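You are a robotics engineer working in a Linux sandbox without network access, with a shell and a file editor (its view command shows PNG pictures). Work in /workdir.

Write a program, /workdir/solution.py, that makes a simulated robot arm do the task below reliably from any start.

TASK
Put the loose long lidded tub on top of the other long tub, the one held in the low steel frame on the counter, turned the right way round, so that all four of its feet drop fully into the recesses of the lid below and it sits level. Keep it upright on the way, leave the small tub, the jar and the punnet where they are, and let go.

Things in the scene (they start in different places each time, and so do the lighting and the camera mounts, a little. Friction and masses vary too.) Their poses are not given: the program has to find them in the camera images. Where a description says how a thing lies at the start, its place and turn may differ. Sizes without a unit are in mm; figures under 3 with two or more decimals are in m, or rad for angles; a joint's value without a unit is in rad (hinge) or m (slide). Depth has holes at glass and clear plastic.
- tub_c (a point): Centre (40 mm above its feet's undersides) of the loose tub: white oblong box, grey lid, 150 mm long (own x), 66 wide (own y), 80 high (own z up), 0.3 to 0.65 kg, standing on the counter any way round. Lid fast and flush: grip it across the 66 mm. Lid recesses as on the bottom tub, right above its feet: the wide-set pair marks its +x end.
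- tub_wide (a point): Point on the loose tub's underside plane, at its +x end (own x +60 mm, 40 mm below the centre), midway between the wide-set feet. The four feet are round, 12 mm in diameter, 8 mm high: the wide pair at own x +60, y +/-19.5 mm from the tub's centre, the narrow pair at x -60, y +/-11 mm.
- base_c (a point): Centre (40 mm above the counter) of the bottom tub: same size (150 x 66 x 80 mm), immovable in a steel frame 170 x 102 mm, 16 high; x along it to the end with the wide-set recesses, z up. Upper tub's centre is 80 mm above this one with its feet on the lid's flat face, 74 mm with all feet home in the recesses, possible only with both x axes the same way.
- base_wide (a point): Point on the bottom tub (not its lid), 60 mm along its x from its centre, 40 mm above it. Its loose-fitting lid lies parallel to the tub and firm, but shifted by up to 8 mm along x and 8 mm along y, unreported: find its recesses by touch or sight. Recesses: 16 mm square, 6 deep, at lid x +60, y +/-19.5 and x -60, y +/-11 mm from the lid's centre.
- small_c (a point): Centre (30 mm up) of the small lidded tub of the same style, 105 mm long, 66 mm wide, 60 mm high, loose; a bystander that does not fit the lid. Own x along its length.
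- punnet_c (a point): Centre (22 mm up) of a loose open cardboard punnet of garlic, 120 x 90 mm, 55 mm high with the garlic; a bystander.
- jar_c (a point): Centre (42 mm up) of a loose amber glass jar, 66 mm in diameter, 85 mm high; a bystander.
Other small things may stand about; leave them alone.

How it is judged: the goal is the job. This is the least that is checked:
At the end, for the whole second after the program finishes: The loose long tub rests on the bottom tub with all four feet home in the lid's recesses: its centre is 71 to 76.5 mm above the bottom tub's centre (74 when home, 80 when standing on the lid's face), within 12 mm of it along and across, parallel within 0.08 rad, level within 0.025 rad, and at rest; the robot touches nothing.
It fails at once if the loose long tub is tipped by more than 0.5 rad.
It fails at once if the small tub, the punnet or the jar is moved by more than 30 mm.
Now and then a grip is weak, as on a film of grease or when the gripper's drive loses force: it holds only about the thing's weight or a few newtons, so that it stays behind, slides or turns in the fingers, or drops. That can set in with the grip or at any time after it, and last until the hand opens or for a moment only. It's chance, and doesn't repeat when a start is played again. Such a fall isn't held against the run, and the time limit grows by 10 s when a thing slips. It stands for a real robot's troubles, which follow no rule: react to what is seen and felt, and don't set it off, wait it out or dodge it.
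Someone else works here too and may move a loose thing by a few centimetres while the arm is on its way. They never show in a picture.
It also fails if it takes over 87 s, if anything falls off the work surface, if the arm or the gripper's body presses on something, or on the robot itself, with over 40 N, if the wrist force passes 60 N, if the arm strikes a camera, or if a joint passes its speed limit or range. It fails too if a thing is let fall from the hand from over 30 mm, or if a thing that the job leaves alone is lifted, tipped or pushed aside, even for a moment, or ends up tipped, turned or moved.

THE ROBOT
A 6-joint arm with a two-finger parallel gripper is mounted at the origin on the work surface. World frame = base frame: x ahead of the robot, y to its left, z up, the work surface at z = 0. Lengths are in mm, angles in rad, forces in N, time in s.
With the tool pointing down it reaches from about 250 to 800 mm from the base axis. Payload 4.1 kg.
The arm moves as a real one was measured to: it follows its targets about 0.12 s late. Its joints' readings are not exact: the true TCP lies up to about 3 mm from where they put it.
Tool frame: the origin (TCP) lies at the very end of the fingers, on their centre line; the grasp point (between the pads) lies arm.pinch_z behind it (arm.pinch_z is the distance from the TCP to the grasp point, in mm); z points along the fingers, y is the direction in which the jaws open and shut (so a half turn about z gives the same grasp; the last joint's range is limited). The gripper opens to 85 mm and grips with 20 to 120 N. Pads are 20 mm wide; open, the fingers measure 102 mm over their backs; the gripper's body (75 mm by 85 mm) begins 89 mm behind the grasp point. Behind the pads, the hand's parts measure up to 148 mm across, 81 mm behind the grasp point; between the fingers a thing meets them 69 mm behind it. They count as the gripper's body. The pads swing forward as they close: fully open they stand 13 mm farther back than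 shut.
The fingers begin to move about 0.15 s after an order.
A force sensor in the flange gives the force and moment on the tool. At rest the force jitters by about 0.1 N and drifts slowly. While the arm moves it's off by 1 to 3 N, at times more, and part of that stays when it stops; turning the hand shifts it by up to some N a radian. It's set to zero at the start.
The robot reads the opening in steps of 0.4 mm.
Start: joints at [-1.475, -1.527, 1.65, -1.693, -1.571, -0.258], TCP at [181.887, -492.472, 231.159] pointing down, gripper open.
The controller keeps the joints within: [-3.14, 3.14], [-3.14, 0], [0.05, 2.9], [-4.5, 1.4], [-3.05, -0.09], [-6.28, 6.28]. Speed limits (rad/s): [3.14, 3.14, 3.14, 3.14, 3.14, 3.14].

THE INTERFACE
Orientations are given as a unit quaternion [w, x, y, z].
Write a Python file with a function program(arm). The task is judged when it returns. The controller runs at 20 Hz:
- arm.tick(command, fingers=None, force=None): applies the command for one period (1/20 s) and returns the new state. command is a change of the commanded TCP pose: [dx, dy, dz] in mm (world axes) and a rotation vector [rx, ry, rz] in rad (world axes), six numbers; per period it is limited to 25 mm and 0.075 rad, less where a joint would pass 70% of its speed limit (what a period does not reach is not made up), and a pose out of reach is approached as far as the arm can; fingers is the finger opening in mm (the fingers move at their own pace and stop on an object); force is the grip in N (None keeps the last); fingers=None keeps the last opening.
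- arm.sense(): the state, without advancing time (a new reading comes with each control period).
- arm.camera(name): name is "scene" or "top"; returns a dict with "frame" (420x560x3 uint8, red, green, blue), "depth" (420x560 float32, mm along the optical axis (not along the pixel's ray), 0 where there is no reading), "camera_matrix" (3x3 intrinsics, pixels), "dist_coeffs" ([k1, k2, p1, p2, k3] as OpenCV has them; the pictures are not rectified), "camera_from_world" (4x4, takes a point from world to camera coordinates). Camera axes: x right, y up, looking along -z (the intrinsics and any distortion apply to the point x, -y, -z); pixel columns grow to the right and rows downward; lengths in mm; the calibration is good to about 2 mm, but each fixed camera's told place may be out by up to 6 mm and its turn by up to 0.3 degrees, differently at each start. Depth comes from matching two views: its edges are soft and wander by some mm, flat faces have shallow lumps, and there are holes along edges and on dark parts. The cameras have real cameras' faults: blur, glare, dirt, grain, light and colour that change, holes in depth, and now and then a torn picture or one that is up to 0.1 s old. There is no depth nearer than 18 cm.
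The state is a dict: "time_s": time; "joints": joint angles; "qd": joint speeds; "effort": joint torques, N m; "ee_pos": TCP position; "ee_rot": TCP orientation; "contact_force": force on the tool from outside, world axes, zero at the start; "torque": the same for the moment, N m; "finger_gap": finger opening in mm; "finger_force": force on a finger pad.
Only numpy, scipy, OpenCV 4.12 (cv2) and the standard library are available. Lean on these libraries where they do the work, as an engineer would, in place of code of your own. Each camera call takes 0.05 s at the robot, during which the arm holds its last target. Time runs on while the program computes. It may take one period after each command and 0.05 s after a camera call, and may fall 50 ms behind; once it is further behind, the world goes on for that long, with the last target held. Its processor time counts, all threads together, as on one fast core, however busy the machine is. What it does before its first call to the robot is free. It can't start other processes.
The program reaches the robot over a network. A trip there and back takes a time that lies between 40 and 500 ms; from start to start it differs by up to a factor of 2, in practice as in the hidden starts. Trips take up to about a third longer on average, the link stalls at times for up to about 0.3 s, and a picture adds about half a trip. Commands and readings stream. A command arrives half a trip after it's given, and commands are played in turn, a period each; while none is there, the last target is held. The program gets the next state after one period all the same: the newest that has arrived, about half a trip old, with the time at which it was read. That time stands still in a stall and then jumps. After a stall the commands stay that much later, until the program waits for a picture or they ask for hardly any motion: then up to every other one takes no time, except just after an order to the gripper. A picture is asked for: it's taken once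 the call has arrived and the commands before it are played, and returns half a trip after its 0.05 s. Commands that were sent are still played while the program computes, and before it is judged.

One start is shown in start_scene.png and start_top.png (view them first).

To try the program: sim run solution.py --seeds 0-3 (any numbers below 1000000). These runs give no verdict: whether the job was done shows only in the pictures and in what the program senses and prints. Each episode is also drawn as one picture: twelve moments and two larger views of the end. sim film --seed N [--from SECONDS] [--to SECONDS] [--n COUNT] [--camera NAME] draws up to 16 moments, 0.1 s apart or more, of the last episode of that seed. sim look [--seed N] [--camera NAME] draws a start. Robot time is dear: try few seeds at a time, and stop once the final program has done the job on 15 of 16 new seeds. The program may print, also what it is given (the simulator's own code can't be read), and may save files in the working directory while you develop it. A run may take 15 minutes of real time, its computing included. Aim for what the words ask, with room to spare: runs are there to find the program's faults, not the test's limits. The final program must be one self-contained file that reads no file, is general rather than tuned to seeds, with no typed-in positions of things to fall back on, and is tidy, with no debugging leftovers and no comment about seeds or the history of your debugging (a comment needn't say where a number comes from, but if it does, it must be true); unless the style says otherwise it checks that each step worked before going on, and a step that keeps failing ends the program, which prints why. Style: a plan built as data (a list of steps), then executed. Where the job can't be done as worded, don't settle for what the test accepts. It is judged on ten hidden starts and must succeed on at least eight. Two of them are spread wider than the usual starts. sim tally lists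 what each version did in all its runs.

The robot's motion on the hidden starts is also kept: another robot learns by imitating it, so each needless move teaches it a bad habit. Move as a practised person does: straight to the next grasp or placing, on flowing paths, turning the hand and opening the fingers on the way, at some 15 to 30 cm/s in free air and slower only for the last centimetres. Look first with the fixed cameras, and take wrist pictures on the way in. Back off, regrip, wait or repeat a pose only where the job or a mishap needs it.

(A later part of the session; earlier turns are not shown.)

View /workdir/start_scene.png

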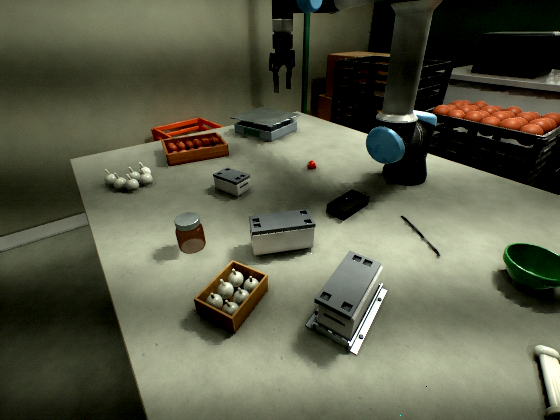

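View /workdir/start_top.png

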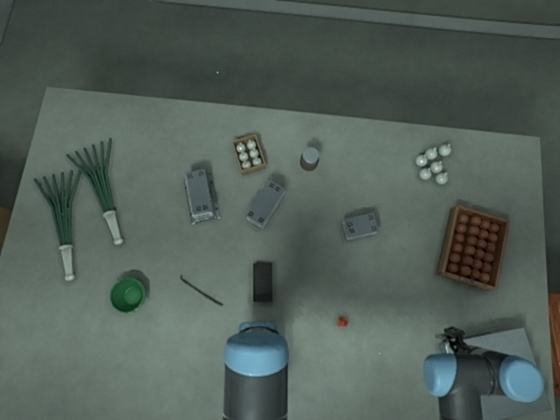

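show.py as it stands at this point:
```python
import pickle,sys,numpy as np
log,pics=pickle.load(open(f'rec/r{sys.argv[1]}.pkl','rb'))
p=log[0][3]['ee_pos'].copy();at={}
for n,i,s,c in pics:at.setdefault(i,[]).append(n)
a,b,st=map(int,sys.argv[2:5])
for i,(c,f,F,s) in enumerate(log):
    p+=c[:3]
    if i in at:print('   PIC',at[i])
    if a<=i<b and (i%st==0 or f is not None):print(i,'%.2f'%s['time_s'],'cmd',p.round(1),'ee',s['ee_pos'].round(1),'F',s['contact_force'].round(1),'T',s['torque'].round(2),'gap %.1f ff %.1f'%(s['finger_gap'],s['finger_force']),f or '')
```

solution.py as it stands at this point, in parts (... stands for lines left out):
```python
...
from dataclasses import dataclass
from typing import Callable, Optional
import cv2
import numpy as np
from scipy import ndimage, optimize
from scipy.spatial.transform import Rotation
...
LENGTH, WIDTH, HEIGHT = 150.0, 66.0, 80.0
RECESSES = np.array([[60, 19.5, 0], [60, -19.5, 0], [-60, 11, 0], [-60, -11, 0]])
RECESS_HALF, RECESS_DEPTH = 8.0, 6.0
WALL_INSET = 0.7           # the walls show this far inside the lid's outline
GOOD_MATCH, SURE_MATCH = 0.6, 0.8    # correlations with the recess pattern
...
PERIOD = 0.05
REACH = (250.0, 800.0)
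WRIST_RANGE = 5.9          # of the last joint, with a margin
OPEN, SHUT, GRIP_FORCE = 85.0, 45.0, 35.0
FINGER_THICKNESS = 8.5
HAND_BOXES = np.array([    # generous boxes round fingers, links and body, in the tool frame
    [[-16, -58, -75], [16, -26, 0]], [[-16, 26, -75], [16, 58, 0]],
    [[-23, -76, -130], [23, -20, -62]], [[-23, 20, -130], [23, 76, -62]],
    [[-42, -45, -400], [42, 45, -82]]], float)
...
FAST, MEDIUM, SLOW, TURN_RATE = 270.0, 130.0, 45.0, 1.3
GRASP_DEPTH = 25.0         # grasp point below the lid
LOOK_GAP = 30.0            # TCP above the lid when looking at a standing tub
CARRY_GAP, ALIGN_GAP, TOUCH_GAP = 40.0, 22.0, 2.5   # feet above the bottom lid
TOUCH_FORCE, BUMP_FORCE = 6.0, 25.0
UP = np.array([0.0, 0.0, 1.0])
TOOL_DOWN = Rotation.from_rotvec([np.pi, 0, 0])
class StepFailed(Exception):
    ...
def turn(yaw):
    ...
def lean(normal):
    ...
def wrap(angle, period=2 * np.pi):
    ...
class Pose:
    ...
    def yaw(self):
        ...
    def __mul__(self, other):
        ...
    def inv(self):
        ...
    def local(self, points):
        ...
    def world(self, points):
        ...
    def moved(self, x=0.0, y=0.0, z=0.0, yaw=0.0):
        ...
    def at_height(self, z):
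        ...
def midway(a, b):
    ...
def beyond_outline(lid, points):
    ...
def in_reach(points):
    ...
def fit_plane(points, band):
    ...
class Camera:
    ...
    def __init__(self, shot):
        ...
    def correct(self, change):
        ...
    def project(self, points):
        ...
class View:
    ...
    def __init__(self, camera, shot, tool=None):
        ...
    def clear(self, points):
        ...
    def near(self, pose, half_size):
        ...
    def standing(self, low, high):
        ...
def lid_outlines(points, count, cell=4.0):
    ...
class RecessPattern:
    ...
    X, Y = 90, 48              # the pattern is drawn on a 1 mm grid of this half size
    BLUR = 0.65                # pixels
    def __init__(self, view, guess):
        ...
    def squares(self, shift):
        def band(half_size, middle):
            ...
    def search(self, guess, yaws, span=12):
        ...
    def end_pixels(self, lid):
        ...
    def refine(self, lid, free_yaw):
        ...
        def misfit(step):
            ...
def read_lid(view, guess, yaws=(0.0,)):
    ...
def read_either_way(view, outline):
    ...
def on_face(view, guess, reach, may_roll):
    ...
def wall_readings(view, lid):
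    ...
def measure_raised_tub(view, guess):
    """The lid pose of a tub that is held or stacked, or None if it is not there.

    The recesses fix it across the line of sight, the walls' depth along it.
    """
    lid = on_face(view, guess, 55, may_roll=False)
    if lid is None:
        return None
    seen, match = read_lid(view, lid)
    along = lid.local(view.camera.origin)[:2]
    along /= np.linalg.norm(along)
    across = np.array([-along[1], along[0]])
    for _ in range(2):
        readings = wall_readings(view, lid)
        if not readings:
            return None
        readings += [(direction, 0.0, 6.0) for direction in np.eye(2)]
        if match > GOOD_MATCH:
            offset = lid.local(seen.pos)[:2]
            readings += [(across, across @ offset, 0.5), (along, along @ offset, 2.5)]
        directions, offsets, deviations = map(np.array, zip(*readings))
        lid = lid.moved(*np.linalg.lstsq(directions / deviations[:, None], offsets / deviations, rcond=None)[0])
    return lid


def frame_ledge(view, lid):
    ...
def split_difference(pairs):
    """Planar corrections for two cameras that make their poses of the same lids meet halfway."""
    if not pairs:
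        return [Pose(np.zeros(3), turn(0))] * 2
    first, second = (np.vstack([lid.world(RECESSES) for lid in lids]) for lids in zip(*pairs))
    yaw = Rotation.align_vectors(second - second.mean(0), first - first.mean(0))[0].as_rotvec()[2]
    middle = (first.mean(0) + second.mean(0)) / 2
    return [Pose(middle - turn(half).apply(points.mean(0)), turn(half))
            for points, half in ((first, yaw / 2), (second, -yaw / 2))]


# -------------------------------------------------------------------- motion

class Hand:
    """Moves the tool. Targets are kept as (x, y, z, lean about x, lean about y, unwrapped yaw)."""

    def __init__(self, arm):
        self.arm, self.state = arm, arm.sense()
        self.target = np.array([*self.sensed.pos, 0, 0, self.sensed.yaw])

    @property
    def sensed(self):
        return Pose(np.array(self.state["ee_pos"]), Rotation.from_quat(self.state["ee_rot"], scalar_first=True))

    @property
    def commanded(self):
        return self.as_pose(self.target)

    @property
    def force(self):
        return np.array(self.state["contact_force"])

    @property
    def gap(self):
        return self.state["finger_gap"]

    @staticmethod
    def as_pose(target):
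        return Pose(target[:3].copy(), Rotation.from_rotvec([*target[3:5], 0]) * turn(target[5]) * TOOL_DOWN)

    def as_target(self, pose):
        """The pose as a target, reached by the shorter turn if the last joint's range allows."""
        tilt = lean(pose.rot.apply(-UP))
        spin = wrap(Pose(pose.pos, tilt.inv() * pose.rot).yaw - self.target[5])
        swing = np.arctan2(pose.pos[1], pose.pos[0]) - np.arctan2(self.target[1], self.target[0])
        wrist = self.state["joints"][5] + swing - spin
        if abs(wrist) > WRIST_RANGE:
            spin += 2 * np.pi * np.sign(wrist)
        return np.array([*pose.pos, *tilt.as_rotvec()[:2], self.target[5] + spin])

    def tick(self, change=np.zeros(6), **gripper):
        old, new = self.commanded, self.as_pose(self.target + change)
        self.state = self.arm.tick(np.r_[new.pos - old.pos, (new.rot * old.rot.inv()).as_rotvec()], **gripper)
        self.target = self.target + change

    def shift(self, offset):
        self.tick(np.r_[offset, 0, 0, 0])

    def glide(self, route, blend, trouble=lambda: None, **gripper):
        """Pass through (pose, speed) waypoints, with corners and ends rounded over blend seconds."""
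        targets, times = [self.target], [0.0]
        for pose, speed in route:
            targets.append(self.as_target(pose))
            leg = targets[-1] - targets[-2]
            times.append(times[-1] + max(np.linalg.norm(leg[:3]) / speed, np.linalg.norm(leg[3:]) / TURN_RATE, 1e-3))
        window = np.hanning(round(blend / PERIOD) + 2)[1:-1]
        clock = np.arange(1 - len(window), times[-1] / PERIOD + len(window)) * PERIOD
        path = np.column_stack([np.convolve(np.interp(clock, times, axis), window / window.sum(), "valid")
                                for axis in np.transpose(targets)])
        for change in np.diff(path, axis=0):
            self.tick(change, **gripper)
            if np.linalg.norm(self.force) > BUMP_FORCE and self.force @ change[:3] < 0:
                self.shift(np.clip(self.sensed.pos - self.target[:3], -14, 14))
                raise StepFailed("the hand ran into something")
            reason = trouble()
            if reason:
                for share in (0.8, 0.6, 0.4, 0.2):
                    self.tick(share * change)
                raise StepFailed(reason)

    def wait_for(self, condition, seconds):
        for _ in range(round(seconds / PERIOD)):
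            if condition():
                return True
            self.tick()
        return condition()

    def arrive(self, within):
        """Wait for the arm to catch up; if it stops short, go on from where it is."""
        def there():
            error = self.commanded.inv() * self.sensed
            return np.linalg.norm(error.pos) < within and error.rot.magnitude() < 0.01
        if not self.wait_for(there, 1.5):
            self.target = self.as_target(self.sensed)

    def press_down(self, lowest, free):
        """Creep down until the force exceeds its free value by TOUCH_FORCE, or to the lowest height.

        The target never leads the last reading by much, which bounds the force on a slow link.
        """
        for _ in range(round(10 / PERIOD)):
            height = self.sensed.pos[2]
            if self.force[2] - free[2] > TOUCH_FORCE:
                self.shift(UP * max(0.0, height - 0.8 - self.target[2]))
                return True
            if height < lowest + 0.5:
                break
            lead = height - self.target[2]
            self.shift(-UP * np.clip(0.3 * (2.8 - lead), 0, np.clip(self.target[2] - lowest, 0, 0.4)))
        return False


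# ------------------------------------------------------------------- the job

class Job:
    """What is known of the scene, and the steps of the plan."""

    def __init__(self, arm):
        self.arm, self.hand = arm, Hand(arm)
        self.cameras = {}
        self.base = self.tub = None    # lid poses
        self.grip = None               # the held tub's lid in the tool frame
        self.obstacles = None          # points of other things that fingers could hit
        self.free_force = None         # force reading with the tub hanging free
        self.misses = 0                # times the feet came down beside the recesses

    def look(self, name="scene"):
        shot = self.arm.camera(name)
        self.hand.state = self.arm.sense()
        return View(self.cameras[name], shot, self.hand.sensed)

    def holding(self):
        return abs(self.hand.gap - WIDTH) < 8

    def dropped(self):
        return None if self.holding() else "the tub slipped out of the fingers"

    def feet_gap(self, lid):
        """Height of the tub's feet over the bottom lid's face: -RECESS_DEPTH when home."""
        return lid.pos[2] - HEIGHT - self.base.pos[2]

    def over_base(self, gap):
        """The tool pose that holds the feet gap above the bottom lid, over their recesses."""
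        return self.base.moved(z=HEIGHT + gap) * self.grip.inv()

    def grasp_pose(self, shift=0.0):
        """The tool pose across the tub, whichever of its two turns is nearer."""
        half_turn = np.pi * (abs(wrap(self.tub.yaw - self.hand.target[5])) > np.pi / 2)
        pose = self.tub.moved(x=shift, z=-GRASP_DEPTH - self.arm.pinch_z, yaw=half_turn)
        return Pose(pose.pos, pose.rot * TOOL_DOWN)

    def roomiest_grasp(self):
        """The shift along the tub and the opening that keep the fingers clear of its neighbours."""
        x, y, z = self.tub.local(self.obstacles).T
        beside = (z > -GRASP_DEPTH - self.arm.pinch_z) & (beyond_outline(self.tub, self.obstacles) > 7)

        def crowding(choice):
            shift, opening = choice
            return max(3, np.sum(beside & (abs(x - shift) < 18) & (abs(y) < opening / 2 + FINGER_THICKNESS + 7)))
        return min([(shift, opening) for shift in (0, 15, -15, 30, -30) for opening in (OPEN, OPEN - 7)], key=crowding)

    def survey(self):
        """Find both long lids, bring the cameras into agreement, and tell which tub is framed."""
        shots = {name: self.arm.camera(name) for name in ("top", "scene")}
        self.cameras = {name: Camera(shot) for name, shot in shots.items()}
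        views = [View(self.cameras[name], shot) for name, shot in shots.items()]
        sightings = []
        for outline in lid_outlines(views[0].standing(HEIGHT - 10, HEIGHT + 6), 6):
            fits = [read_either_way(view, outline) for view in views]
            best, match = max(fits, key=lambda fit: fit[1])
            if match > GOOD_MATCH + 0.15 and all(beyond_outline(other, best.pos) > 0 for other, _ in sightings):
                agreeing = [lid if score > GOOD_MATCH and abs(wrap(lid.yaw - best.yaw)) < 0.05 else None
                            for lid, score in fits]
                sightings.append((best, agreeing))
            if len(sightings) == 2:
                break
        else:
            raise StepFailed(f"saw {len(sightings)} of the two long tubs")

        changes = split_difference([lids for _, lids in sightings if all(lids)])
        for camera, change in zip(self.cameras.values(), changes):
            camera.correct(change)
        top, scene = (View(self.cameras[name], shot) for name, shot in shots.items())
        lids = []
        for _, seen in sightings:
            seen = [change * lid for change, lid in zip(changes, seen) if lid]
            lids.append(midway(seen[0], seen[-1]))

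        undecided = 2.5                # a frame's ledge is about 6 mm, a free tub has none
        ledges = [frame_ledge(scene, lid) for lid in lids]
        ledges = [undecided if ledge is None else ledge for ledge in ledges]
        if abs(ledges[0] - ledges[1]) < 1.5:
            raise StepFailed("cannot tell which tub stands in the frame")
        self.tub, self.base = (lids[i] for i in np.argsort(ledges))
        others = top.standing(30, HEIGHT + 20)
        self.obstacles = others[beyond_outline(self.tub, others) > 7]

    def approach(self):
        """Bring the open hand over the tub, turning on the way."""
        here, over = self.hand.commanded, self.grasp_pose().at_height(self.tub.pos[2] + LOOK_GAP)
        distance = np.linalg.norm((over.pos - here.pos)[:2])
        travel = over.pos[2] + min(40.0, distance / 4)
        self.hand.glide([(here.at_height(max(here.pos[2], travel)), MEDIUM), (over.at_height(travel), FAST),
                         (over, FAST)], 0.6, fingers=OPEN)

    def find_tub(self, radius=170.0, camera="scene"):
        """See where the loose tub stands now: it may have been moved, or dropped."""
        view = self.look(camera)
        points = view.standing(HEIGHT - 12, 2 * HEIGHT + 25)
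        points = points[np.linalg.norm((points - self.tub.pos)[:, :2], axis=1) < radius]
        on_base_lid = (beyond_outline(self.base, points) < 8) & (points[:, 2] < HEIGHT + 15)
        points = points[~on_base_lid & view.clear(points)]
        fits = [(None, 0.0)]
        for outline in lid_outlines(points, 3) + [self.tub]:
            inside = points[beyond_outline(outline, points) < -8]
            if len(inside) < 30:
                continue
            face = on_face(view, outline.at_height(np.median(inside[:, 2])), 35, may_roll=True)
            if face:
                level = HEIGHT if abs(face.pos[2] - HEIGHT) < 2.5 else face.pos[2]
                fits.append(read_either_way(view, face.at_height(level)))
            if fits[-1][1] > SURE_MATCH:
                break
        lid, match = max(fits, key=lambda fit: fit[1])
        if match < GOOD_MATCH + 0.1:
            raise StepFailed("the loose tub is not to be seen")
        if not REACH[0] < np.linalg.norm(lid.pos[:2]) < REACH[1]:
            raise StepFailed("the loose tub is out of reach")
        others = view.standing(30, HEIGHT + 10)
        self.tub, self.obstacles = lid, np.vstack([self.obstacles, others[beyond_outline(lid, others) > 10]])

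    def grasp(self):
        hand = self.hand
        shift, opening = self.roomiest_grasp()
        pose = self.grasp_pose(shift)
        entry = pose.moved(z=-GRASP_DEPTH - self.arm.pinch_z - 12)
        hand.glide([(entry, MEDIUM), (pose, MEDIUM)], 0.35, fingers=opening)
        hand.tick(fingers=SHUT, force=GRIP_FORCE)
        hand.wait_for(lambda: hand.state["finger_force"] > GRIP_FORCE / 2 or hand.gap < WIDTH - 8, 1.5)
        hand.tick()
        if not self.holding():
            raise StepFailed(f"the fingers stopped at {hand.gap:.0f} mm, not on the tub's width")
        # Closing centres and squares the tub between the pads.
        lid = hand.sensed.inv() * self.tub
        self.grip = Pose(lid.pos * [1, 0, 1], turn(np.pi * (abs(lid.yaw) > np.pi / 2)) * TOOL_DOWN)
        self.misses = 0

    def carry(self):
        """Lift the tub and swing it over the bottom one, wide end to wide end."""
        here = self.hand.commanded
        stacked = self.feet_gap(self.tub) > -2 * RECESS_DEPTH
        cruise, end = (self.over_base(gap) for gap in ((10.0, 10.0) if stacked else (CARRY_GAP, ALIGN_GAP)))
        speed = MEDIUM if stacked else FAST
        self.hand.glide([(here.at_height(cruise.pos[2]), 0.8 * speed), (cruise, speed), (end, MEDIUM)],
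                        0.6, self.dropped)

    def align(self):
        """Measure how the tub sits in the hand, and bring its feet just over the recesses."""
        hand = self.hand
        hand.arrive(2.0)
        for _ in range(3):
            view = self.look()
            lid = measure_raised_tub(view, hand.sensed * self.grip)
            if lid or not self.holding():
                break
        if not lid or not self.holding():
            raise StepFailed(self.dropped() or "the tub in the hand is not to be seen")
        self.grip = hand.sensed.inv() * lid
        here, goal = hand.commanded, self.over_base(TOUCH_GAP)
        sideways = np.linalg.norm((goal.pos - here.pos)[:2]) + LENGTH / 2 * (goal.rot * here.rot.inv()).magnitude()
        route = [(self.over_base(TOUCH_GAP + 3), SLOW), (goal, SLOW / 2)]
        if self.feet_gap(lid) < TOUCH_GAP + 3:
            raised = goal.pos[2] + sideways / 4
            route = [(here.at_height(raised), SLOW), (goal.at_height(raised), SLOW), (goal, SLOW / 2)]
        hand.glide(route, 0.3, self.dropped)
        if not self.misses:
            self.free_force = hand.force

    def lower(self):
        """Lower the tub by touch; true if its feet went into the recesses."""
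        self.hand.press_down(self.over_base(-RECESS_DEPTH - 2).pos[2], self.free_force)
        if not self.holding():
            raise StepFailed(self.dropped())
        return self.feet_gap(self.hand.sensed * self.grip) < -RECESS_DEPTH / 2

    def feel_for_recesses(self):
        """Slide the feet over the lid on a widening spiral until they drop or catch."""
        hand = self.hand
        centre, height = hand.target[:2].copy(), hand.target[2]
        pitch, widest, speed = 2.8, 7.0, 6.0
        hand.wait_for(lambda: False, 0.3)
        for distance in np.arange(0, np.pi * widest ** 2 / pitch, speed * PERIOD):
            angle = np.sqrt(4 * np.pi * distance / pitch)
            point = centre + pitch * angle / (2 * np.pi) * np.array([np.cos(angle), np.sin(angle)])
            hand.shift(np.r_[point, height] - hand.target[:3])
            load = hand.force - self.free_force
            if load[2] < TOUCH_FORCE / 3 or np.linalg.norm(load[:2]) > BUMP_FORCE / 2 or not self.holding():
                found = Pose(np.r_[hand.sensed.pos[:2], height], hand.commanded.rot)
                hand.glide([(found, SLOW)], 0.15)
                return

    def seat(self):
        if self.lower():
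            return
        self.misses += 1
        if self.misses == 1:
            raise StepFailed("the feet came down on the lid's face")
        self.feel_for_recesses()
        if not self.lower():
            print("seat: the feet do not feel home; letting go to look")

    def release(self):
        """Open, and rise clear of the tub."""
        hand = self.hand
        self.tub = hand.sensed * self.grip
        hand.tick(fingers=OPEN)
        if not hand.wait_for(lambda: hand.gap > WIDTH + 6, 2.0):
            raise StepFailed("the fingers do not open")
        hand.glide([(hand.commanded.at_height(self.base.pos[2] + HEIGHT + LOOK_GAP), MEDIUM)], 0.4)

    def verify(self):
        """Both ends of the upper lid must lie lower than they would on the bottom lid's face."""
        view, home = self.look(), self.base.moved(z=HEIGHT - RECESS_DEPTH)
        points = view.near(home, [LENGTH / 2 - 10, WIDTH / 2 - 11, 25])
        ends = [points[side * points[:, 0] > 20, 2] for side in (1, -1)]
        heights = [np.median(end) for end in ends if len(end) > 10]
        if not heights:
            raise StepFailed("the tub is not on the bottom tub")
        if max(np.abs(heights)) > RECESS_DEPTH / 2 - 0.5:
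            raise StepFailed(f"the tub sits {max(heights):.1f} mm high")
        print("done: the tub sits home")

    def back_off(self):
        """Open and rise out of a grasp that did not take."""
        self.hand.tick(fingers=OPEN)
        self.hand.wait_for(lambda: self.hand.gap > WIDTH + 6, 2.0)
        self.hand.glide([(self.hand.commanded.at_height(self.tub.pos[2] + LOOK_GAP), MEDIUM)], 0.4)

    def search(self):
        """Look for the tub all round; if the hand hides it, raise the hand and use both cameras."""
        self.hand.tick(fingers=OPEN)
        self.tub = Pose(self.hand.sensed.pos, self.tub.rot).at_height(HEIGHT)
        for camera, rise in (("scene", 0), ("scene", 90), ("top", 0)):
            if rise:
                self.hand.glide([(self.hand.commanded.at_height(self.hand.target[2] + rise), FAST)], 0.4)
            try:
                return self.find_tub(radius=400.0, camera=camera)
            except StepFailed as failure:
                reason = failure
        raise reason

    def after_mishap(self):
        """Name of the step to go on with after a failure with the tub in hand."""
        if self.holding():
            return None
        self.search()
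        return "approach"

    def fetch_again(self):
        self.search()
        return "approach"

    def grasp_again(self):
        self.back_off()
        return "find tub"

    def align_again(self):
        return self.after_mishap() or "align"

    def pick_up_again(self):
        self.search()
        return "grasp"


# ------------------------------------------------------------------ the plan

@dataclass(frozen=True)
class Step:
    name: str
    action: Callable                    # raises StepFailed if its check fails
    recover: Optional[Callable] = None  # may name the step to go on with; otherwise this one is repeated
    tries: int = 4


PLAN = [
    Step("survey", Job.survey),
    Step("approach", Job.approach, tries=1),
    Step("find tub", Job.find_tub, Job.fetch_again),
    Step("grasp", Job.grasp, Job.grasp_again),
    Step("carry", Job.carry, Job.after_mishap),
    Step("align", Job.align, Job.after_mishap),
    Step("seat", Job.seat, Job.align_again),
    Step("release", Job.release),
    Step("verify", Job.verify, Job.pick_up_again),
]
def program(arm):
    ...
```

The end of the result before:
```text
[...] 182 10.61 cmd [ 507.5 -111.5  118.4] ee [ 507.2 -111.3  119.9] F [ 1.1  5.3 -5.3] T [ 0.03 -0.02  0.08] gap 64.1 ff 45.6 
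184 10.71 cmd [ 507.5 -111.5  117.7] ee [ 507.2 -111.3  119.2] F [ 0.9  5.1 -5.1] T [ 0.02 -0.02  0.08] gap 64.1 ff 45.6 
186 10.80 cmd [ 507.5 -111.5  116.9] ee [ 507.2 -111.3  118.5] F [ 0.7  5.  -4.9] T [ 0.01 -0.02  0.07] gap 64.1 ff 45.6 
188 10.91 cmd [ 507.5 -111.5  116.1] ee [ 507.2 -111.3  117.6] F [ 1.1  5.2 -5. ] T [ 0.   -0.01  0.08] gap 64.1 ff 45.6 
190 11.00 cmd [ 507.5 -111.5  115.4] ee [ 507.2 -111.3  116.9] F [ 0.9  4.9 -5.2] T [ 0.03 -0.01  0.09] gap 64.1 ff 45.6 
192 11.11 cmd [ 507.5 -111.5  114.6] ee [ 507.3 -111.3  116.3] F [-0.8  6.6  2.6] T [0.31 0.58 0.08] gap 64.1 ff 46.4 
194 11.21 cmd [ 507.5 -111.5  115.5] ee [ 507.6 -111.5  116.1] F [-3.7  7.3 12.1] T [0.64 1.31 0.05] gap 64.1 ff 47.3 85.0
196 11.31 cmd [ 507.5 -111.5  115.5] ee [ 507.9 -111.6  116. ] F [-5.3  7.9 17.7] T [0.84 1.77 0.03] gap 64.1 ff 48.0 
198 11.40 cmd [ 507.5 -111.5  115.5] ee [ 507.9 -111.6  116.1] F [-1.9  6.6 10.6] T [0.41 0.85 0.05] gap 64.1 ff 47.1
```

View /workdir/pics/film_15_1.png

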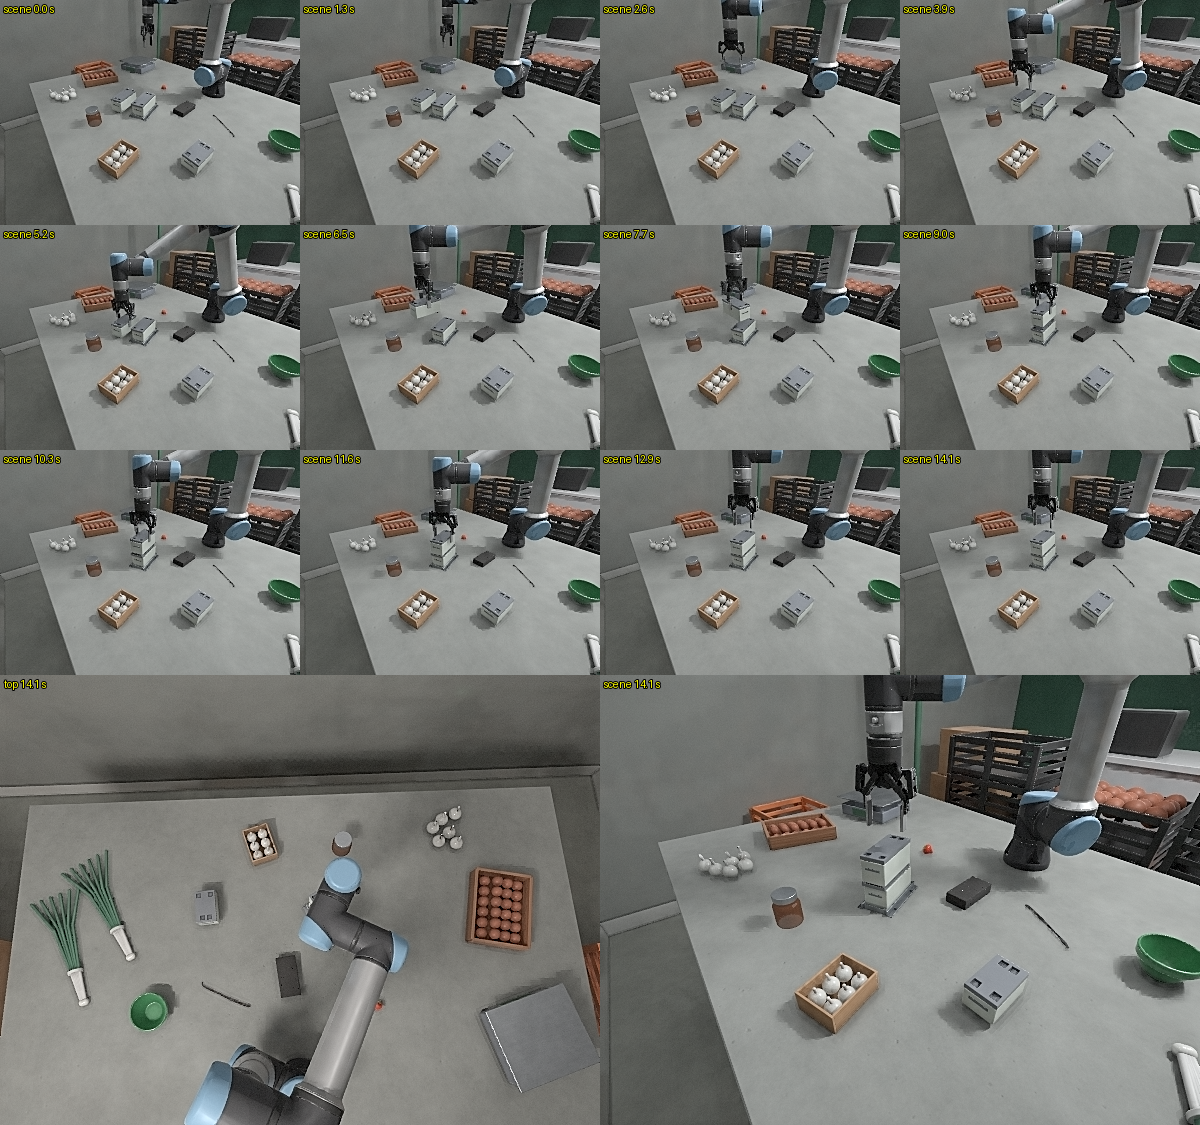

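```bash
cd /workdir; python3 - <<'E'
s=open('solution.py').read()
s=s.replace('''    lid = on_face(view, guess, 55, may_roll=False)
    if lid is None:
        return None
''','''    lid = on_face(view, guess, 55, may_roll=False) or guess
''')
a=s.index("    def after_mishap(self)");b=s.index("# ------------------------------------------------------------------ the plan")
s=s[:a]+'''    def fetch_again(self):
        self.search()
        close = np.linalg.norm((self.tub.pos - self.hand.sensed.pos)[:2]) < 40
        return "grasp" if close else "approach"

    def grasp_again(self):
        self.back_off()
        return "find tub"

    def carry_on(self):
        return None if self.holding() else self.fetch_again()

    def align_again(self):
        return "align" if self.holding() else self.fetch_again()


'''+s[b:]
s=s.replace("Job.carry, Job.after_mishap","Job.carry, Job.carry_on").replace("Job.align, Job.after_mishap","Job.align, Job.align_again").replace("Job.pick_up_again","Job.fetch_again")
open('solution.py','w').write(s)
E
cat > t6.py <<'E'
import pickle,sys,time,glob
import solution as S
from solution import *
class A:
    pinch_z=18.8
    def __init__(s,st,sh):s.st=st;s.sh=sh
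    def sense(s):return s.st
    def camera(s,n):return s.sh[n]
for f in sorted(glob.glob('rec/r????.pkl')):
    log,pics=pickle.load(open(f,'rb'))
    if len(pics)!=5:continue
    a=A(log[0][3],{n:c for n,i,s,c in pics[:2]});j=Job(a);j.survey();led=[round(frame_ledge(j.look(),l) or -99,1) for l in(j.base,j.tub)]
    a.st=pics[2][2];a.sh['scene']=pics[2][3];j.find_tub();m0=read_lid(j.look(),j.tub)[1]
    a.st=[l[3] for l in log if l[3]['finger_force']>18][1];j.look();lid=j.hand.sensed.inv()*j.tub
    j.grip=Pose(lid.pos * [1, 0, 1], turn(np.pi * (abs(lid.yaw) > np.pi / 2)) * TOOL_DOWN)
    a.st=pics[3][2];a.sh['scene']=pics[3][3];v=j.look();g=j.hand.sensed*j.grip
    p=v.near(g,[65,22,55]);pl=fit_plane(p,2.5);inl=p[abs(p[:,2]-p[:,:2]@pl[:2]-pl[2])<2.5]
    l=measure_raised_tub(v,g);r,m=read_lid(v,l)
    a.st=pics[4][2];a.sh['scene']=pics[4][3];v=j.look();home=j.base.moved(z=74);q=v.near(home,[65,22,25]);e=[q[s*q[:,0]>20,2] for s in(1,-1)]
    fin=measure_raised_tub(v,home)
    print(f[5:9],led,'m %.2f'%m0,len(p),len(inl),'a %.3f c %.1f span %d'%(pl[0],inl[:,2].mean(),np.ptp(inl[:,0])),'rec',l.local(r.pos)[:2].round(1),'%.2f'%m,'| final',[(len(x),round(np.median(x),1)) for x in e],home.local(fin.pos)[:2].round(1))
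E
python3 t6.py 2>&1| sed 's/np.float64//g;s/array//g'
cat > inj_bias.txt <<'E'

_m=measure_raised_tub
def measure_raised_tub(v,g):
    l=_m(v,g)
    if _n[0]<2: l=l.moved(3.0,-3.5)
    _n[0]+=1
    return l
_n=[0]
E
cat > inj_drop.txt <<'E'

_t=_Rec.tick
_st={'n':0,'held':0}
def _tick(s,c,fingers=None,force=None):
    if s.log and s.log[-1][3]['finger_force']>18 or _st['held']:_st['held']+=1
    k=_st['held']-WHEN
    if k==0:fingers=72
    if k==DUR:fingers=45
    return _t(s,c,fingers,force)
_Rec.tick=_tick
E
cat solution.py rec.txt inj_bias.txt > dev.py; sim run dev.py --seeds 6-7
(cat solution.py rec.txt; echo "WHEN=3;DUR=9"; cat inj_drop.txt) > dev.py; sim run dev.py --seeds 8
(cat solution.py rec.txt; echo "WHEN=24;DUR=4"; cat inj_drop.txt) > dev.py; sim run dev.py --seeds 4-5
```

```text
0936 [(5.3), (-1.8)] m 0.87 517 465 a 0.007 c -0.2 span 56 rec [-0.1  0.6] 0.89 | final [(460, (-0.1)), (51, (-1.6))] [-0.1 -0.2]
1587 [(7.4), (-0.4)] m 0.85 96 91 a 0.008 c -0.6 span 128 rec [-0.6 -1.7] 0.74 | final [(77, (0.3)), (63, (-1.0))] [-0.9 -0.5]
26ad [(6.6), (-1.8)] m 0.92 210 201 a -0.025 c -0.6 span 77 rec [0.3 0.6] 0.94 | final [(150, (-1.3)), (81, (-1.0))] [ 0.3 -0.1]
5434 [(6.1), (-1.2)] m 0.90 241 231 a -0.005 c -5.2 span 117 rec [-1.2 -0.4] 0.89 | final [(130, (-0.3)), (92, (-0.5))] [0.3 0.4]
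601b [(6.1), (-0.9)] m 0.92 135 126 a 0.025 c -0.1 span 129 rec [-0.  -0.3] 0.88 | final [(86, (-0.4)), (81, (-1.6))] [0.3 0.1]
6c7a [(6.1), (-1.2)] m 0.93 344 305 a -0.032 c -0.2 span 53 rec [0.  0.5] 0.79 | final [(309, (-0.8)), (132, (-1.5))] [0.  0.2]
seed 6: ran (26.1 s, 0.7 s of it while the program computed)
  peaks (forces smoothed over 0.04 s; joint_speed as a share of its limit): {'wrist_N': 19.04, 'joint_speed': 0.4}
  printed:
      [survey 0.0 #0] 
      [approach 4.5 #73] 
      [find tub 4.9 #73] (([490.1, 234.5,  80. ]), (0, 85.0))
      [grasp 6.4 #101] [  0.    0.  -43.2]
      [carry 9.5 #163] 
      [align 10.5 #180] ('grip', ([  7.1,  -3.4, -43.2]), 'tilt 0.000', 'feet 8.3', ([0., 0., 0.]))
      [seat 11.3 #194] ('grip', ([  7.1,  -3.4, -43.2]), 'tilt 0.000', 'feet -0.1', ([-4. ,  2. , 13.3]))
    seat: the feet came down on the lid's face
      [align 11.9 #203] ('grip', ([ 10.1,  -3.1, -43. ]), 'tilt 0.062', 'feet 1.7', ([-0.3, -1.1,  0.1]))
    seat: the feet do not feel home; letting go to look
      [seat 16.3 #291] ('grip', ([ 10.1,  -3.1, -43. ]), 'tilt 0.062', 'feet -2.5', ([ 0.1, -4.9,  8.1]))
      [release 17.8 #319] 
      [verify 18.1 #319] 
    verify: the tub sits 3.7 mm high
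      [grasp 19.9 #349] [ -0.3  -0.  -43.2]
      [carry 20.7 #364] 
      [align 21.7 #380] ('grip', ([  2.2,  -6.2, -45.4]), 'tilt 0.000', 'feet 4.7', ([0., 0., 0.]))
      [seat 23.2 #409] ('grip', ([  2.2,  -6.2, -45.4]), 'tilt 0.000', 'feet -6.4', ([-3.2,  1.8, 13.7]))
      [release 24.5 #436] 
    done: the tub sits home
      [verify 24.8 #436] 
    rec bf9f
seed 7: ran (17.27 s, 0.55 s of it while the program computed)
  peaks (forces smoothed over 0.04 s; joint_speed as a share of its limit): {'wrist_N': 10.77, 'joint_speed': 0.51}
  printed:
      [survey 0.0 #0] 
      [approach 3.8 #60] 
      [find tub 4.0 #60] (([510.8,  18.7,  80. ]), (0, 85.0))
      [grasp 5.5 #87] [ -0.3  -0.  -43.3]
      [carry 9.1 #158] 
      [align 10.1 #174] ('grip', ([  4.6,  -0.8, -43.3]), 'tilt 0.000', 'feet 3.6', ([0., 0., 0.]))
      [seat 10.6 #184] ('grip', ([  4.6,  -0.8, -43.3]), 'tilt 0.000', 'feet 0.2', ([-2.1,  2.5, 10.4]))
    seat: the feet came down on the lid's face
      [align 11.1 #191] ('grip', ([  5.3,  -0.5, -43.3]), 'tilt 0.000', 'feet 0.6', ([-0.3,  0.1, -0.4]))
      [seat 14.4 #257] ('grip', ([  5.3,  -0.5, -43.3]), 'tilt 0.000', 'feet -7.0', ([-0.6,  2.4, 10.8]))
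      [release 15.7 #284] 
    done: the tub sits home
      [verify 15.9 #284] 
    rec 1db8
seed 6 drawn, picture: /workdir/pics/film_17_6.png
seed 7 drawn, picture: /workdir/pics/film_17_7.png
2 run
seed 8: ran (16.49 s, 0.66 s of it while the program computed)
  peaks (forces smoothed over 0.04 s; joint_speed as a share of its limit): {'wrist_N': 19.56, 'joint_speed': 0.35}; upsets: ['tub was moved 16 mm at 2.0 s']
  printed:
      [survey 0.0 #0] 
      [approach 2.5 #36] 
      [find tub 2.9 #36] (([ 433.8, -336.2,   80. ]), (0, 85.0))
      [grasp 4.4 #64] [ -0.1   0.  -43.4]
      [carry 5.5 #85] 
    carry: the tub slipped out of the fingers
      [grasp 7.6 #121] [ -0.1   0.  -43.4]
      [carry 11.0 #190] 
      [align 12.3 #211] ('grip', ([  1.3,   1.1, -43.4]), 'tilt 0.000', 'feet 3.4', ([0., 0., 0.]))
      [seat 13.6 #237] ('grip', ([  1.3,   1.1, -43.4]), 'tilt 0.000', 'feet -5.8', ([-3.9, -1.1, 13.6]))
      [release 15.0 #264] 
    done: the tub sits home
      [verify 15.1 #264] 
    rec 13a9
seed 8 drawn, picture: /workdir/pics/film_18_8.png
1 run
seed 4: ran (19.64 s, 0.78 s of it while the program computed)
  peaks (forces smoothed over 0.04 s; joint_speed as a share of its limit): {'wrist_N': 12.11, 'joint_speed': 0.47}
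  printed:
      [survey 0.0 #0] 
      [approach 3.6 #57] 
      [find tub 3.9 #57] (([4.743e+02, 2.000e-01, 8.000e+01]), (0, 85.0))
      [grasp 5.4 #86] [ -0.3   0.  -43.3]
      [carry 7.4 #126] 
    carry: the tub slipped out of the fingers
      [approach 9.2 #154] 
      [find tub 9.5 #154] (([464.9, 112.8,  80. ]), (0, 85.0))
      [grasp 11.0 #182] [ -0.1   0.  -43.3]
      [carry 14.2 #245] 
      [align 15.3 #263] ('grip', ([  3.9,   0.7, -43.5]), 'tilt 0.037', 'feet 5.0', ([0., 0., 0.]))
      [seat 16.6 #288] ('grip', ([  3.9,   0.7, -43.5]), 'tilt 0.037', 'feet -4.6', ([ 0.7, -1.4,  8.2]))
      [release 18.0 #316] 
    done: the tub sits home
      [verify 18.3 #316] 
    rec 425b
seed 5: ran (11.42 s, 0.86 s of it while the program computed)
  peaks (forces smoothed over 0.04 s; joint_speed as a share of its limit): {'wrist_N': 8.01, 'joint_speed': 0.32}
  printed:
      [survey 0.0 #0] 
      [approach 4.5 #72] 
      [find tub 4.8 #72] (([611.6, 155.1,  80. ]), (0, 85.0))
      [grasp 6.3 #100] [  0.2   0.  -43.3]
      [carry 8.1 #138] 
    carry: the tub slipped out of the fingers
    giving up: the loose tub is not to be seen
    rec 88fb
seed 4 drawn, picture: /workdir/pics/film_20_4.png
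seed 5 drawn, picture: /workdir/pics/film_20_5.png
2 run
```

View /workdir/pics/film_20_5.png

```bash
cd /workdir; python3 show.py bf9f 190 295 3 | cut -c1-130;  python3 show.py 1db8 180 260 3 | cut -c1-130
```

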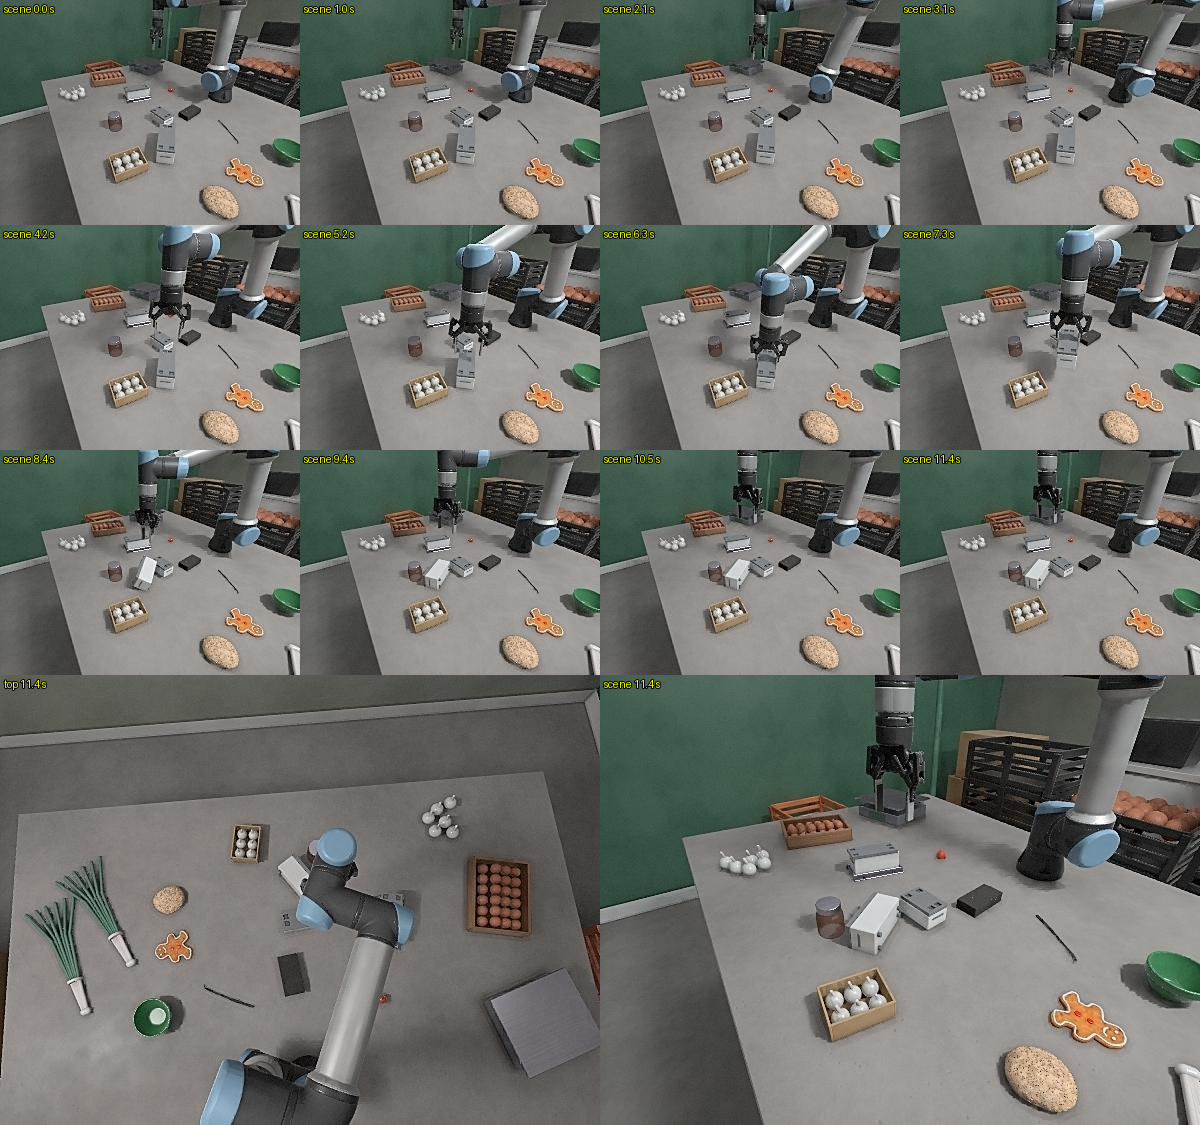

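```text
   PIC ['top', 'scene']
   PIC ['scene']
   PIC ['scene']
192 11.22 cmd [ 537.  -264.5  114.8] ee [ 537.  -264.4  116.7] F [-5.4  1.8  6.8] T [ 0.68  0.88 -0.06] gap 64.8 ff 40.3 
   PIC ['scene']
195 11.61 cmd [ 537.  -264.5  116.6] ee [ 537.2 -264.5  116.6] F [-6.   2.1  9.8] T [ 0.79  1.08 -0.04] gap 64.8 ff 40.8 
198 11.75 cmd [ 536.9 -264.3  119.3] ee [ 537.1 -264.5  116.7] F [-4.9  1.2  6.6] T [ 0.54  0.77 -0.05] gap 64.8 ff 40.4 
201 11.91 cmd [ 536.7 -264.2  119. ] ee [ 536.9 -264.3  117.9] F [-3.1 -0.7 -2.3] T [-0.03  0.22 -0.08] gap 64.8 ff 39.5 
204 12.04 cmd [ 536.7 -264.2  118.1] ee [ 536.6 -264.2  118.9] F [-4.5 -0.   1.8] T [ 0.08  0.77 -0.07] gap 64.8 ff 39.9 
207 12.20 cmd [ 536.7 -264.2  117. ] ee [ 536.6 -264.5  118.6] F [-3.7 -4.2 -2.4] T [-1.19  0.43  0.05] gap 64.8 ff 39.6 
210 12.22 cmd [ 536.7 -264.2  116.1] ee [ 536.5 -264.6  118.5] F [-3.7 -4.2 -2.2] T [-1.2   0.46  0.06] gap 64.8 ff 39.6 
213 12.50 cmd [ 536.7 -264.2  115.2] ee [ 536.5 -264.6  116.9] F [-3.7 -4.3 -1.4] T [-1.28  0.5   0.06] gap 64.8 ff 39.7 
216 12.65 cmd [ 536.7 -264.2  114.3] ee [ 536.5 -264.6  116.3] F [-3.5 -4.8 -1.7] T [-1.3   0.45  0.08] gap 64.8 ff 39.7 
219 12.80 cmd [ 536.7 -264.2  113.6] ee [ 536.5 -264.6  115.4] F [-3.6 -4.6 -2.1] T [-1.32  0.44  0.08] gap 64.8 ff 39.7 
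222 12.95 cmd [ 536.7 -264.2  112.7] ee [ 536.6 -264.6  114.6] F [-2.6 -3.8  0.4] T [-1.17  0.28  0.05] gap 64.8 ff 39.9 
225 13.10 cmd [ 536.7 -264.2  112. ] ee [ 536.9 -264.7  114.2] F [-1.8 -3.3  4.4] T [-0.85  0.15  0.01] gap 64.8 ff 40.3 
228 13.26 cmd [ 536.7 -264.2  113.4] ee [ 537.3 -264.7  113.8] F [-0.5 -2.   9.9] T [-0.46 -0.03 -0.01] gap 64.8 ff 40.9 
231 13.41 cmd [ 536.7 -264.2  113.4] ee [ 537.5 -264.7  113.6] F [-0.5 -2.1 10.7] T [-0.41 -0.08 -0.03] gap 64.8 ff 41.1 
234 13.56 cmd [ 537.  -263.7  113.4] ee [ 537.1 -264.7  114. ] F [-1.3 -3.1  4.9] T [-0.77  0.04  0.  ] gap 64.8 ff 40.5 
237 13.70 cmd [ 536.  -263.4  113.4] ee [ 537.1 -264.6  114.1] F [-1.5 -3.7  4.7] T [-0.96  0.03  0.02] gap 64.8 ff 40.5 
240 13.85 cmd [ 535.4 -264.1  113.4] ee [ 536.9 -264.4  114.2] F [-0.4 -6.2  5. ] T [-1.85 -0.31  0.12] gap 64.8 ff 40.4 
243 14.00 cmd [ 535.3 -265.   113.4] ee [ 536.3 -264.5  114.3] F [ 0.3 -4.7  4.6] T [-1.33 -0.61  0.07] gap 64.8 ff 40.5 
246 14.13 cmd [ 535.8 -265.8  113.4] ee [ 536.  -264.7  114.2] F [ 0.9 -0.9  6.1] T [-0.08 -0.78 -0.08] gap 64.8 ff 40.6 
249 14.30 cmd [ 536.6 -266.2  113.4] ee [ 536.1 -265.1  114.1] F [0.3 2.9 6.5] T [ 1.16 -0.5  -0.21] gap 64.8 ff 40.6 
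252 14.45 cmd [ 537.5 -266.3  113.4] ee [ 536.5 -265.7  113.9] F [-2.4  3.2  5.6] T [ 1.08  0.31 -0.2 ] gap 64.8 ff 40.6 
255 14.57 cmd [ 538.4 -266.   113.4] ee [ 536.9 -266.   113.7] F [-4.8  1.8  4.9] T [ 0.8   1.04 -0.16] gap 64.8 ff 40.5 
258 14.59 cmd [ 539.  -265.4  113.4] ee [ 536.9 -266.1  113.7] F [-4.7  2.   5. ] T [ 0.73  1.13 -0.16] gap 64.8 ff 40.5 
261 14.88 cmd [ 539.5 -264.6  113.4] ee [ 537.9 -266.3  113.6] F [-5.5 -0.5  4.9] T [ 0.01  1.45 -0.07] gap 64.8 ff 40.4 
264 15.05 cmd [ 539.6 -263.7  113.4] ee [ 538.2 -266.1  113.6] F [-5.6 -1.5  4.4] T [-0.22  1.4  -0.04] gap 64.8 ff 40.4 
267 15.21 cmd [ 539.4 -262.8  113.4] ee [ 538.9 -265.6  113.7] F [-5.1 -2.2  4.3] T [-0.48  1.29 -0.01] gap 64.8 ff 40.4 
270 15.35 cmd [ 539.  -262.   113.4] ee [ 539.3 -265.   113.7] F [-5.3 -3.4  4.4] T [-0.95  1.3   0.05] gap 64.8 ff 40.4 
273 15.49 cmd [ 538.4 -261.3  113.4] ee [ 539.3 -264.6  113.8] F [-5.6 -7.6  2.9] T [-2.37  1.44  0.19] gap 64.8 ff 40.3 
276 15.65 cmd [ 537.6 -260.9  113.4] ee [ 539.1 -264.3  113.9] F [ -5.5 -11.7   2.7] T [-3.8   1.27  0.33] gap 64.8 ff 40.3 
279 15.79 cmd [ 538.2 -262.6  113.4] ee [ 538.8 -264.1  114.2] F [ -3.6 -14.7   2.3] T [-4.91  0.81  0.45] gap 64.8 ff 40.3 
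282 15.95 cmd [ 539.  -264.2  113. ] ee [ 538.4 -263.8  114.4] F [ -1.8 -17.9   2. ] T [-5.85  0.05  0.5 ] gap 64.8 ff 40.3 
285 16.10 cmd [ 539.  -264.2  112.2] ee [ 537.9 -263.7  114.7] F [ -0.1 -19.    2.2] T [-6.32 -0.64  0.5 ] gap 64.8 ff 40.3 
288 16.26 cmd [ 539.  -264.2  111.9] ee [ 538.6 -264.5  114.2] F [-1.9 -7.6  3. ] T [-2.33  0.24  0.15] gap 64.8 ff 40.4 
291 16.41 cmd [ 539.  -264.2  113.2] ee [ 539.2 -264.9  113.6] F [-2.8 -3.1  9.1] T [-0.82  0.54  0.02] gap 64.8 ff 41.0 85.0
294 16.56 cmd [ 539.  -264.2  113.2] ee [ 539.5 -265.   113.3] F [-1.1 -2.6 11.4] T [-0.71  0.13 -0.22] gap 64.8 ff 41.3 
   PIC ['scene']
   PIC ['scene']
   PIC ['scene']
   PIC ['top', 'scene']
   PIC ['scene']
   PIC ['scene']
180 10.39 cmd [ 443.4 -334.2  116.4] ee [ 443.2 -333.9  117.6] F [-2.2 -2.6 -4.4] T [-0.07  0.02  0.03] gap 64.8 ff 39.8 
183 10.55 cmd [ 443.4 -334.2  116.3] ee [ 443.4 -334.1  116.9] F [-3.5  0.1  5.9] T [0.67 0.45 0.01] gap 64.8 ff 40.9 
   PIC ['scene']
186 10.88 cmd [ 443.5 -334.3  117.6] ee [ 443.6 -334.2  116.5] F [-1.3 -1.4  2.5] T [ 0.2  -0.14  0.02] gap 64.8 ff 41.2 
189 11.03 cmd [ 444.  -334.7  119.1] ee [ 443.4 -334.1  116.8] F [-1.5 -2.  -5. ] T [-0.05  0.04  0.  ] gap 64.8 ff 40.4 
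192 11.18 cmd [ 444.  -334.7  118.4] ee [ 443.7 -334.3  118.3] F [-1.9 -2.8 -4.4] T [-0.08 -0.    0.02] gap 64.8 ff 40.4 
195 11.32 cmd [ 444.  -334.7  117.2] ee [ 443.8 -334.5  118.4] F [-1.5 -2.8 -4.5] T [-0.07  0.01  0.02] gap 64.8 ff 40.4 
198 11.37 cmd [ 444.  -334.7  116. ] ee [ 443.8 -334.5  118.1] F [-1.5 -2.9 -4.8] T [-0.07  0.01  0.01] gap 64.8 ff 40.4 
201 11.62 cmd [ 444.  -334.7  115.5] ee [ 443.9 -334.5  116.6] F [-1.5 -2.6 -1.3] T [0.1  0.17 0.01] gap 64.8 ff 40.7 
204 11.78 cmd [ 444.  -334.7  114.5] ee [ 443.9 -334.6  116.5] F [-2.2 -1.5  1.9] T [0.34 0.33 0.01] gap 64.8 ff 41.1 
207 11.93 cmd [ 444.  -334.7  115.7] ee [ 444.1 -334.7  116.2] F [-2.4 -0.8  5.8] T [0.59 0.32 0.03] gap 64.8 ff 41.7 
210 12.08 cmd [ 444.  -334.7  115.7] ee [ 444.3 -334.8  115.3] F [-1.1 -1.5  5.7] T [ 0.4  -0.06  0.  ] gap 64.8 ff 42.9 
213 12.22 cmd [ 444.2 -334.2  115.7] ee [ 444.1 -334.7  115.6] F [-0.6 -3.2 -2.1] T [-0.17 -0.21  0.04] gap 64.8 ff 42.0 
216 12.38 cmd [ 443.3 -333.9  115.7] ee [ 444.  -334.5  115.6] F [-1.5 -3.6 -1.7] T [-0.39  0.01  0.03] gap 64.8 ff 41.9 
219 12.53 cmd [ 442.7 -334.6  115.7] ee [ 443.5 -334.   115.6] F [-0.8 -3.  -1.4] T [-0.18 -0.22  0.03] gap 64.8 ff 42.0 
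222 12.68 cmd [ 442.6 -335.5  115.7] ee [ 442.9 -334.3  115.6] F [-0.5 -1.1 -0.9] T [ 0.16 -0.19  0.02] gap 64.8 ff 42.0 
225 12.82 cmd [ 443.1 -336.3  115.7] ee [ 442.6 -335.   115.6] F [-1.2 -1.2 -0.6] T [ 0.24 -0.03  0.01] gap 64.8 ff 42.0 
228 12.97 cmd [ 443.9 -336.8  115.7] ee [ 442.8 -335.8  115.6] F [-2.4 -1.  -0.8] T [0.17 0.17 0.01] gap 64.8 ff 42.0 
231 13.13 cmd [ 444.8 -336.8  115.7] ee [ 443.5 -336.4  115.5] F [-2.7 -1.9 -1.2] T [0.01 0.23 0.  ] gap 64.8 ff 42.0 
234 13.27 cmd [ 445.  -336.6  115.7] ee [ 444.2 -336.7  115.4] F [-1.6 -2.8 -4.1] T [-0.13  0.01  0.02] gap 64.8 ff 41.7 
237 13.43 cmd [ 443.9 -336.6  115.3] ee [ 444.9 -336.5  115.3] F [-1.7 -2.4 -4.5] T [-0.07 -0.03  0.02] gap 64.8 ff 41.6 
240 13.57 cmd [ 443.9 -336.6  114.1] ee [ 444.  -336.4  115.1] F [-1.6 -2.7 -4.3] T [-0.08 -0.    0.03] gap 64.8 ff 41.4 
243 13.72 cmd [ 443.9 -336.6  112.9] ee [ 443.8 -336.4  114.2] F [-2.1 -2.7 -4.8] T [-0.09 -0.03  0.02] gap 64.8 ff 41.3 
246 13.86 cmd [ 443.9 -336.6  111.7] ee [ 443.7 -336.4  113.1] F [-1.7 -2.7 -4.4] T [-0.09 -0.03  0.02] gap 64.8 ff 41.3 
249 14.03 cmd [ 443.9 -336.6  110.5] ee [ 443.7 -336.4  111.8] F [-1.3 -2.  -4.7] T [-0.1  -0.05  0.02] gap 64.8 ff 41.3 
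252 14.18 cmd [ 443.9 -336.6  109.3] ee [ 443.7 -336.4  110.5] F [-1.3 -3.2 -3.4] T [-0.12 -0.16  0.03] gap 64.8 ff 41.4 
255 14.32 cmd [ 443.9 -336.6  108.7] ee [ 444.1 -336.6  109.9] F [-2.3 -0.3  6.2] T [0.68 0.04 0.02] gap 64.8 ff 42.3 
257 14.41 cmd [ 443.9 -336.6  109.1] ee [ 444.2 -336.6  109.5] F [-1.7 -0.1  6.6] T [ 0.72 -0.04  0.  ] gap 64.8 ff 42.8 85.0
258 14.48 cmd [ 443.9 -336.6  109.1] ee [ 444.2 -336.6  109.3] F [-1.6 -0.1  6.4] T [ 0.69 -0.09  0.01] gap 64.8 ff 43.2
```

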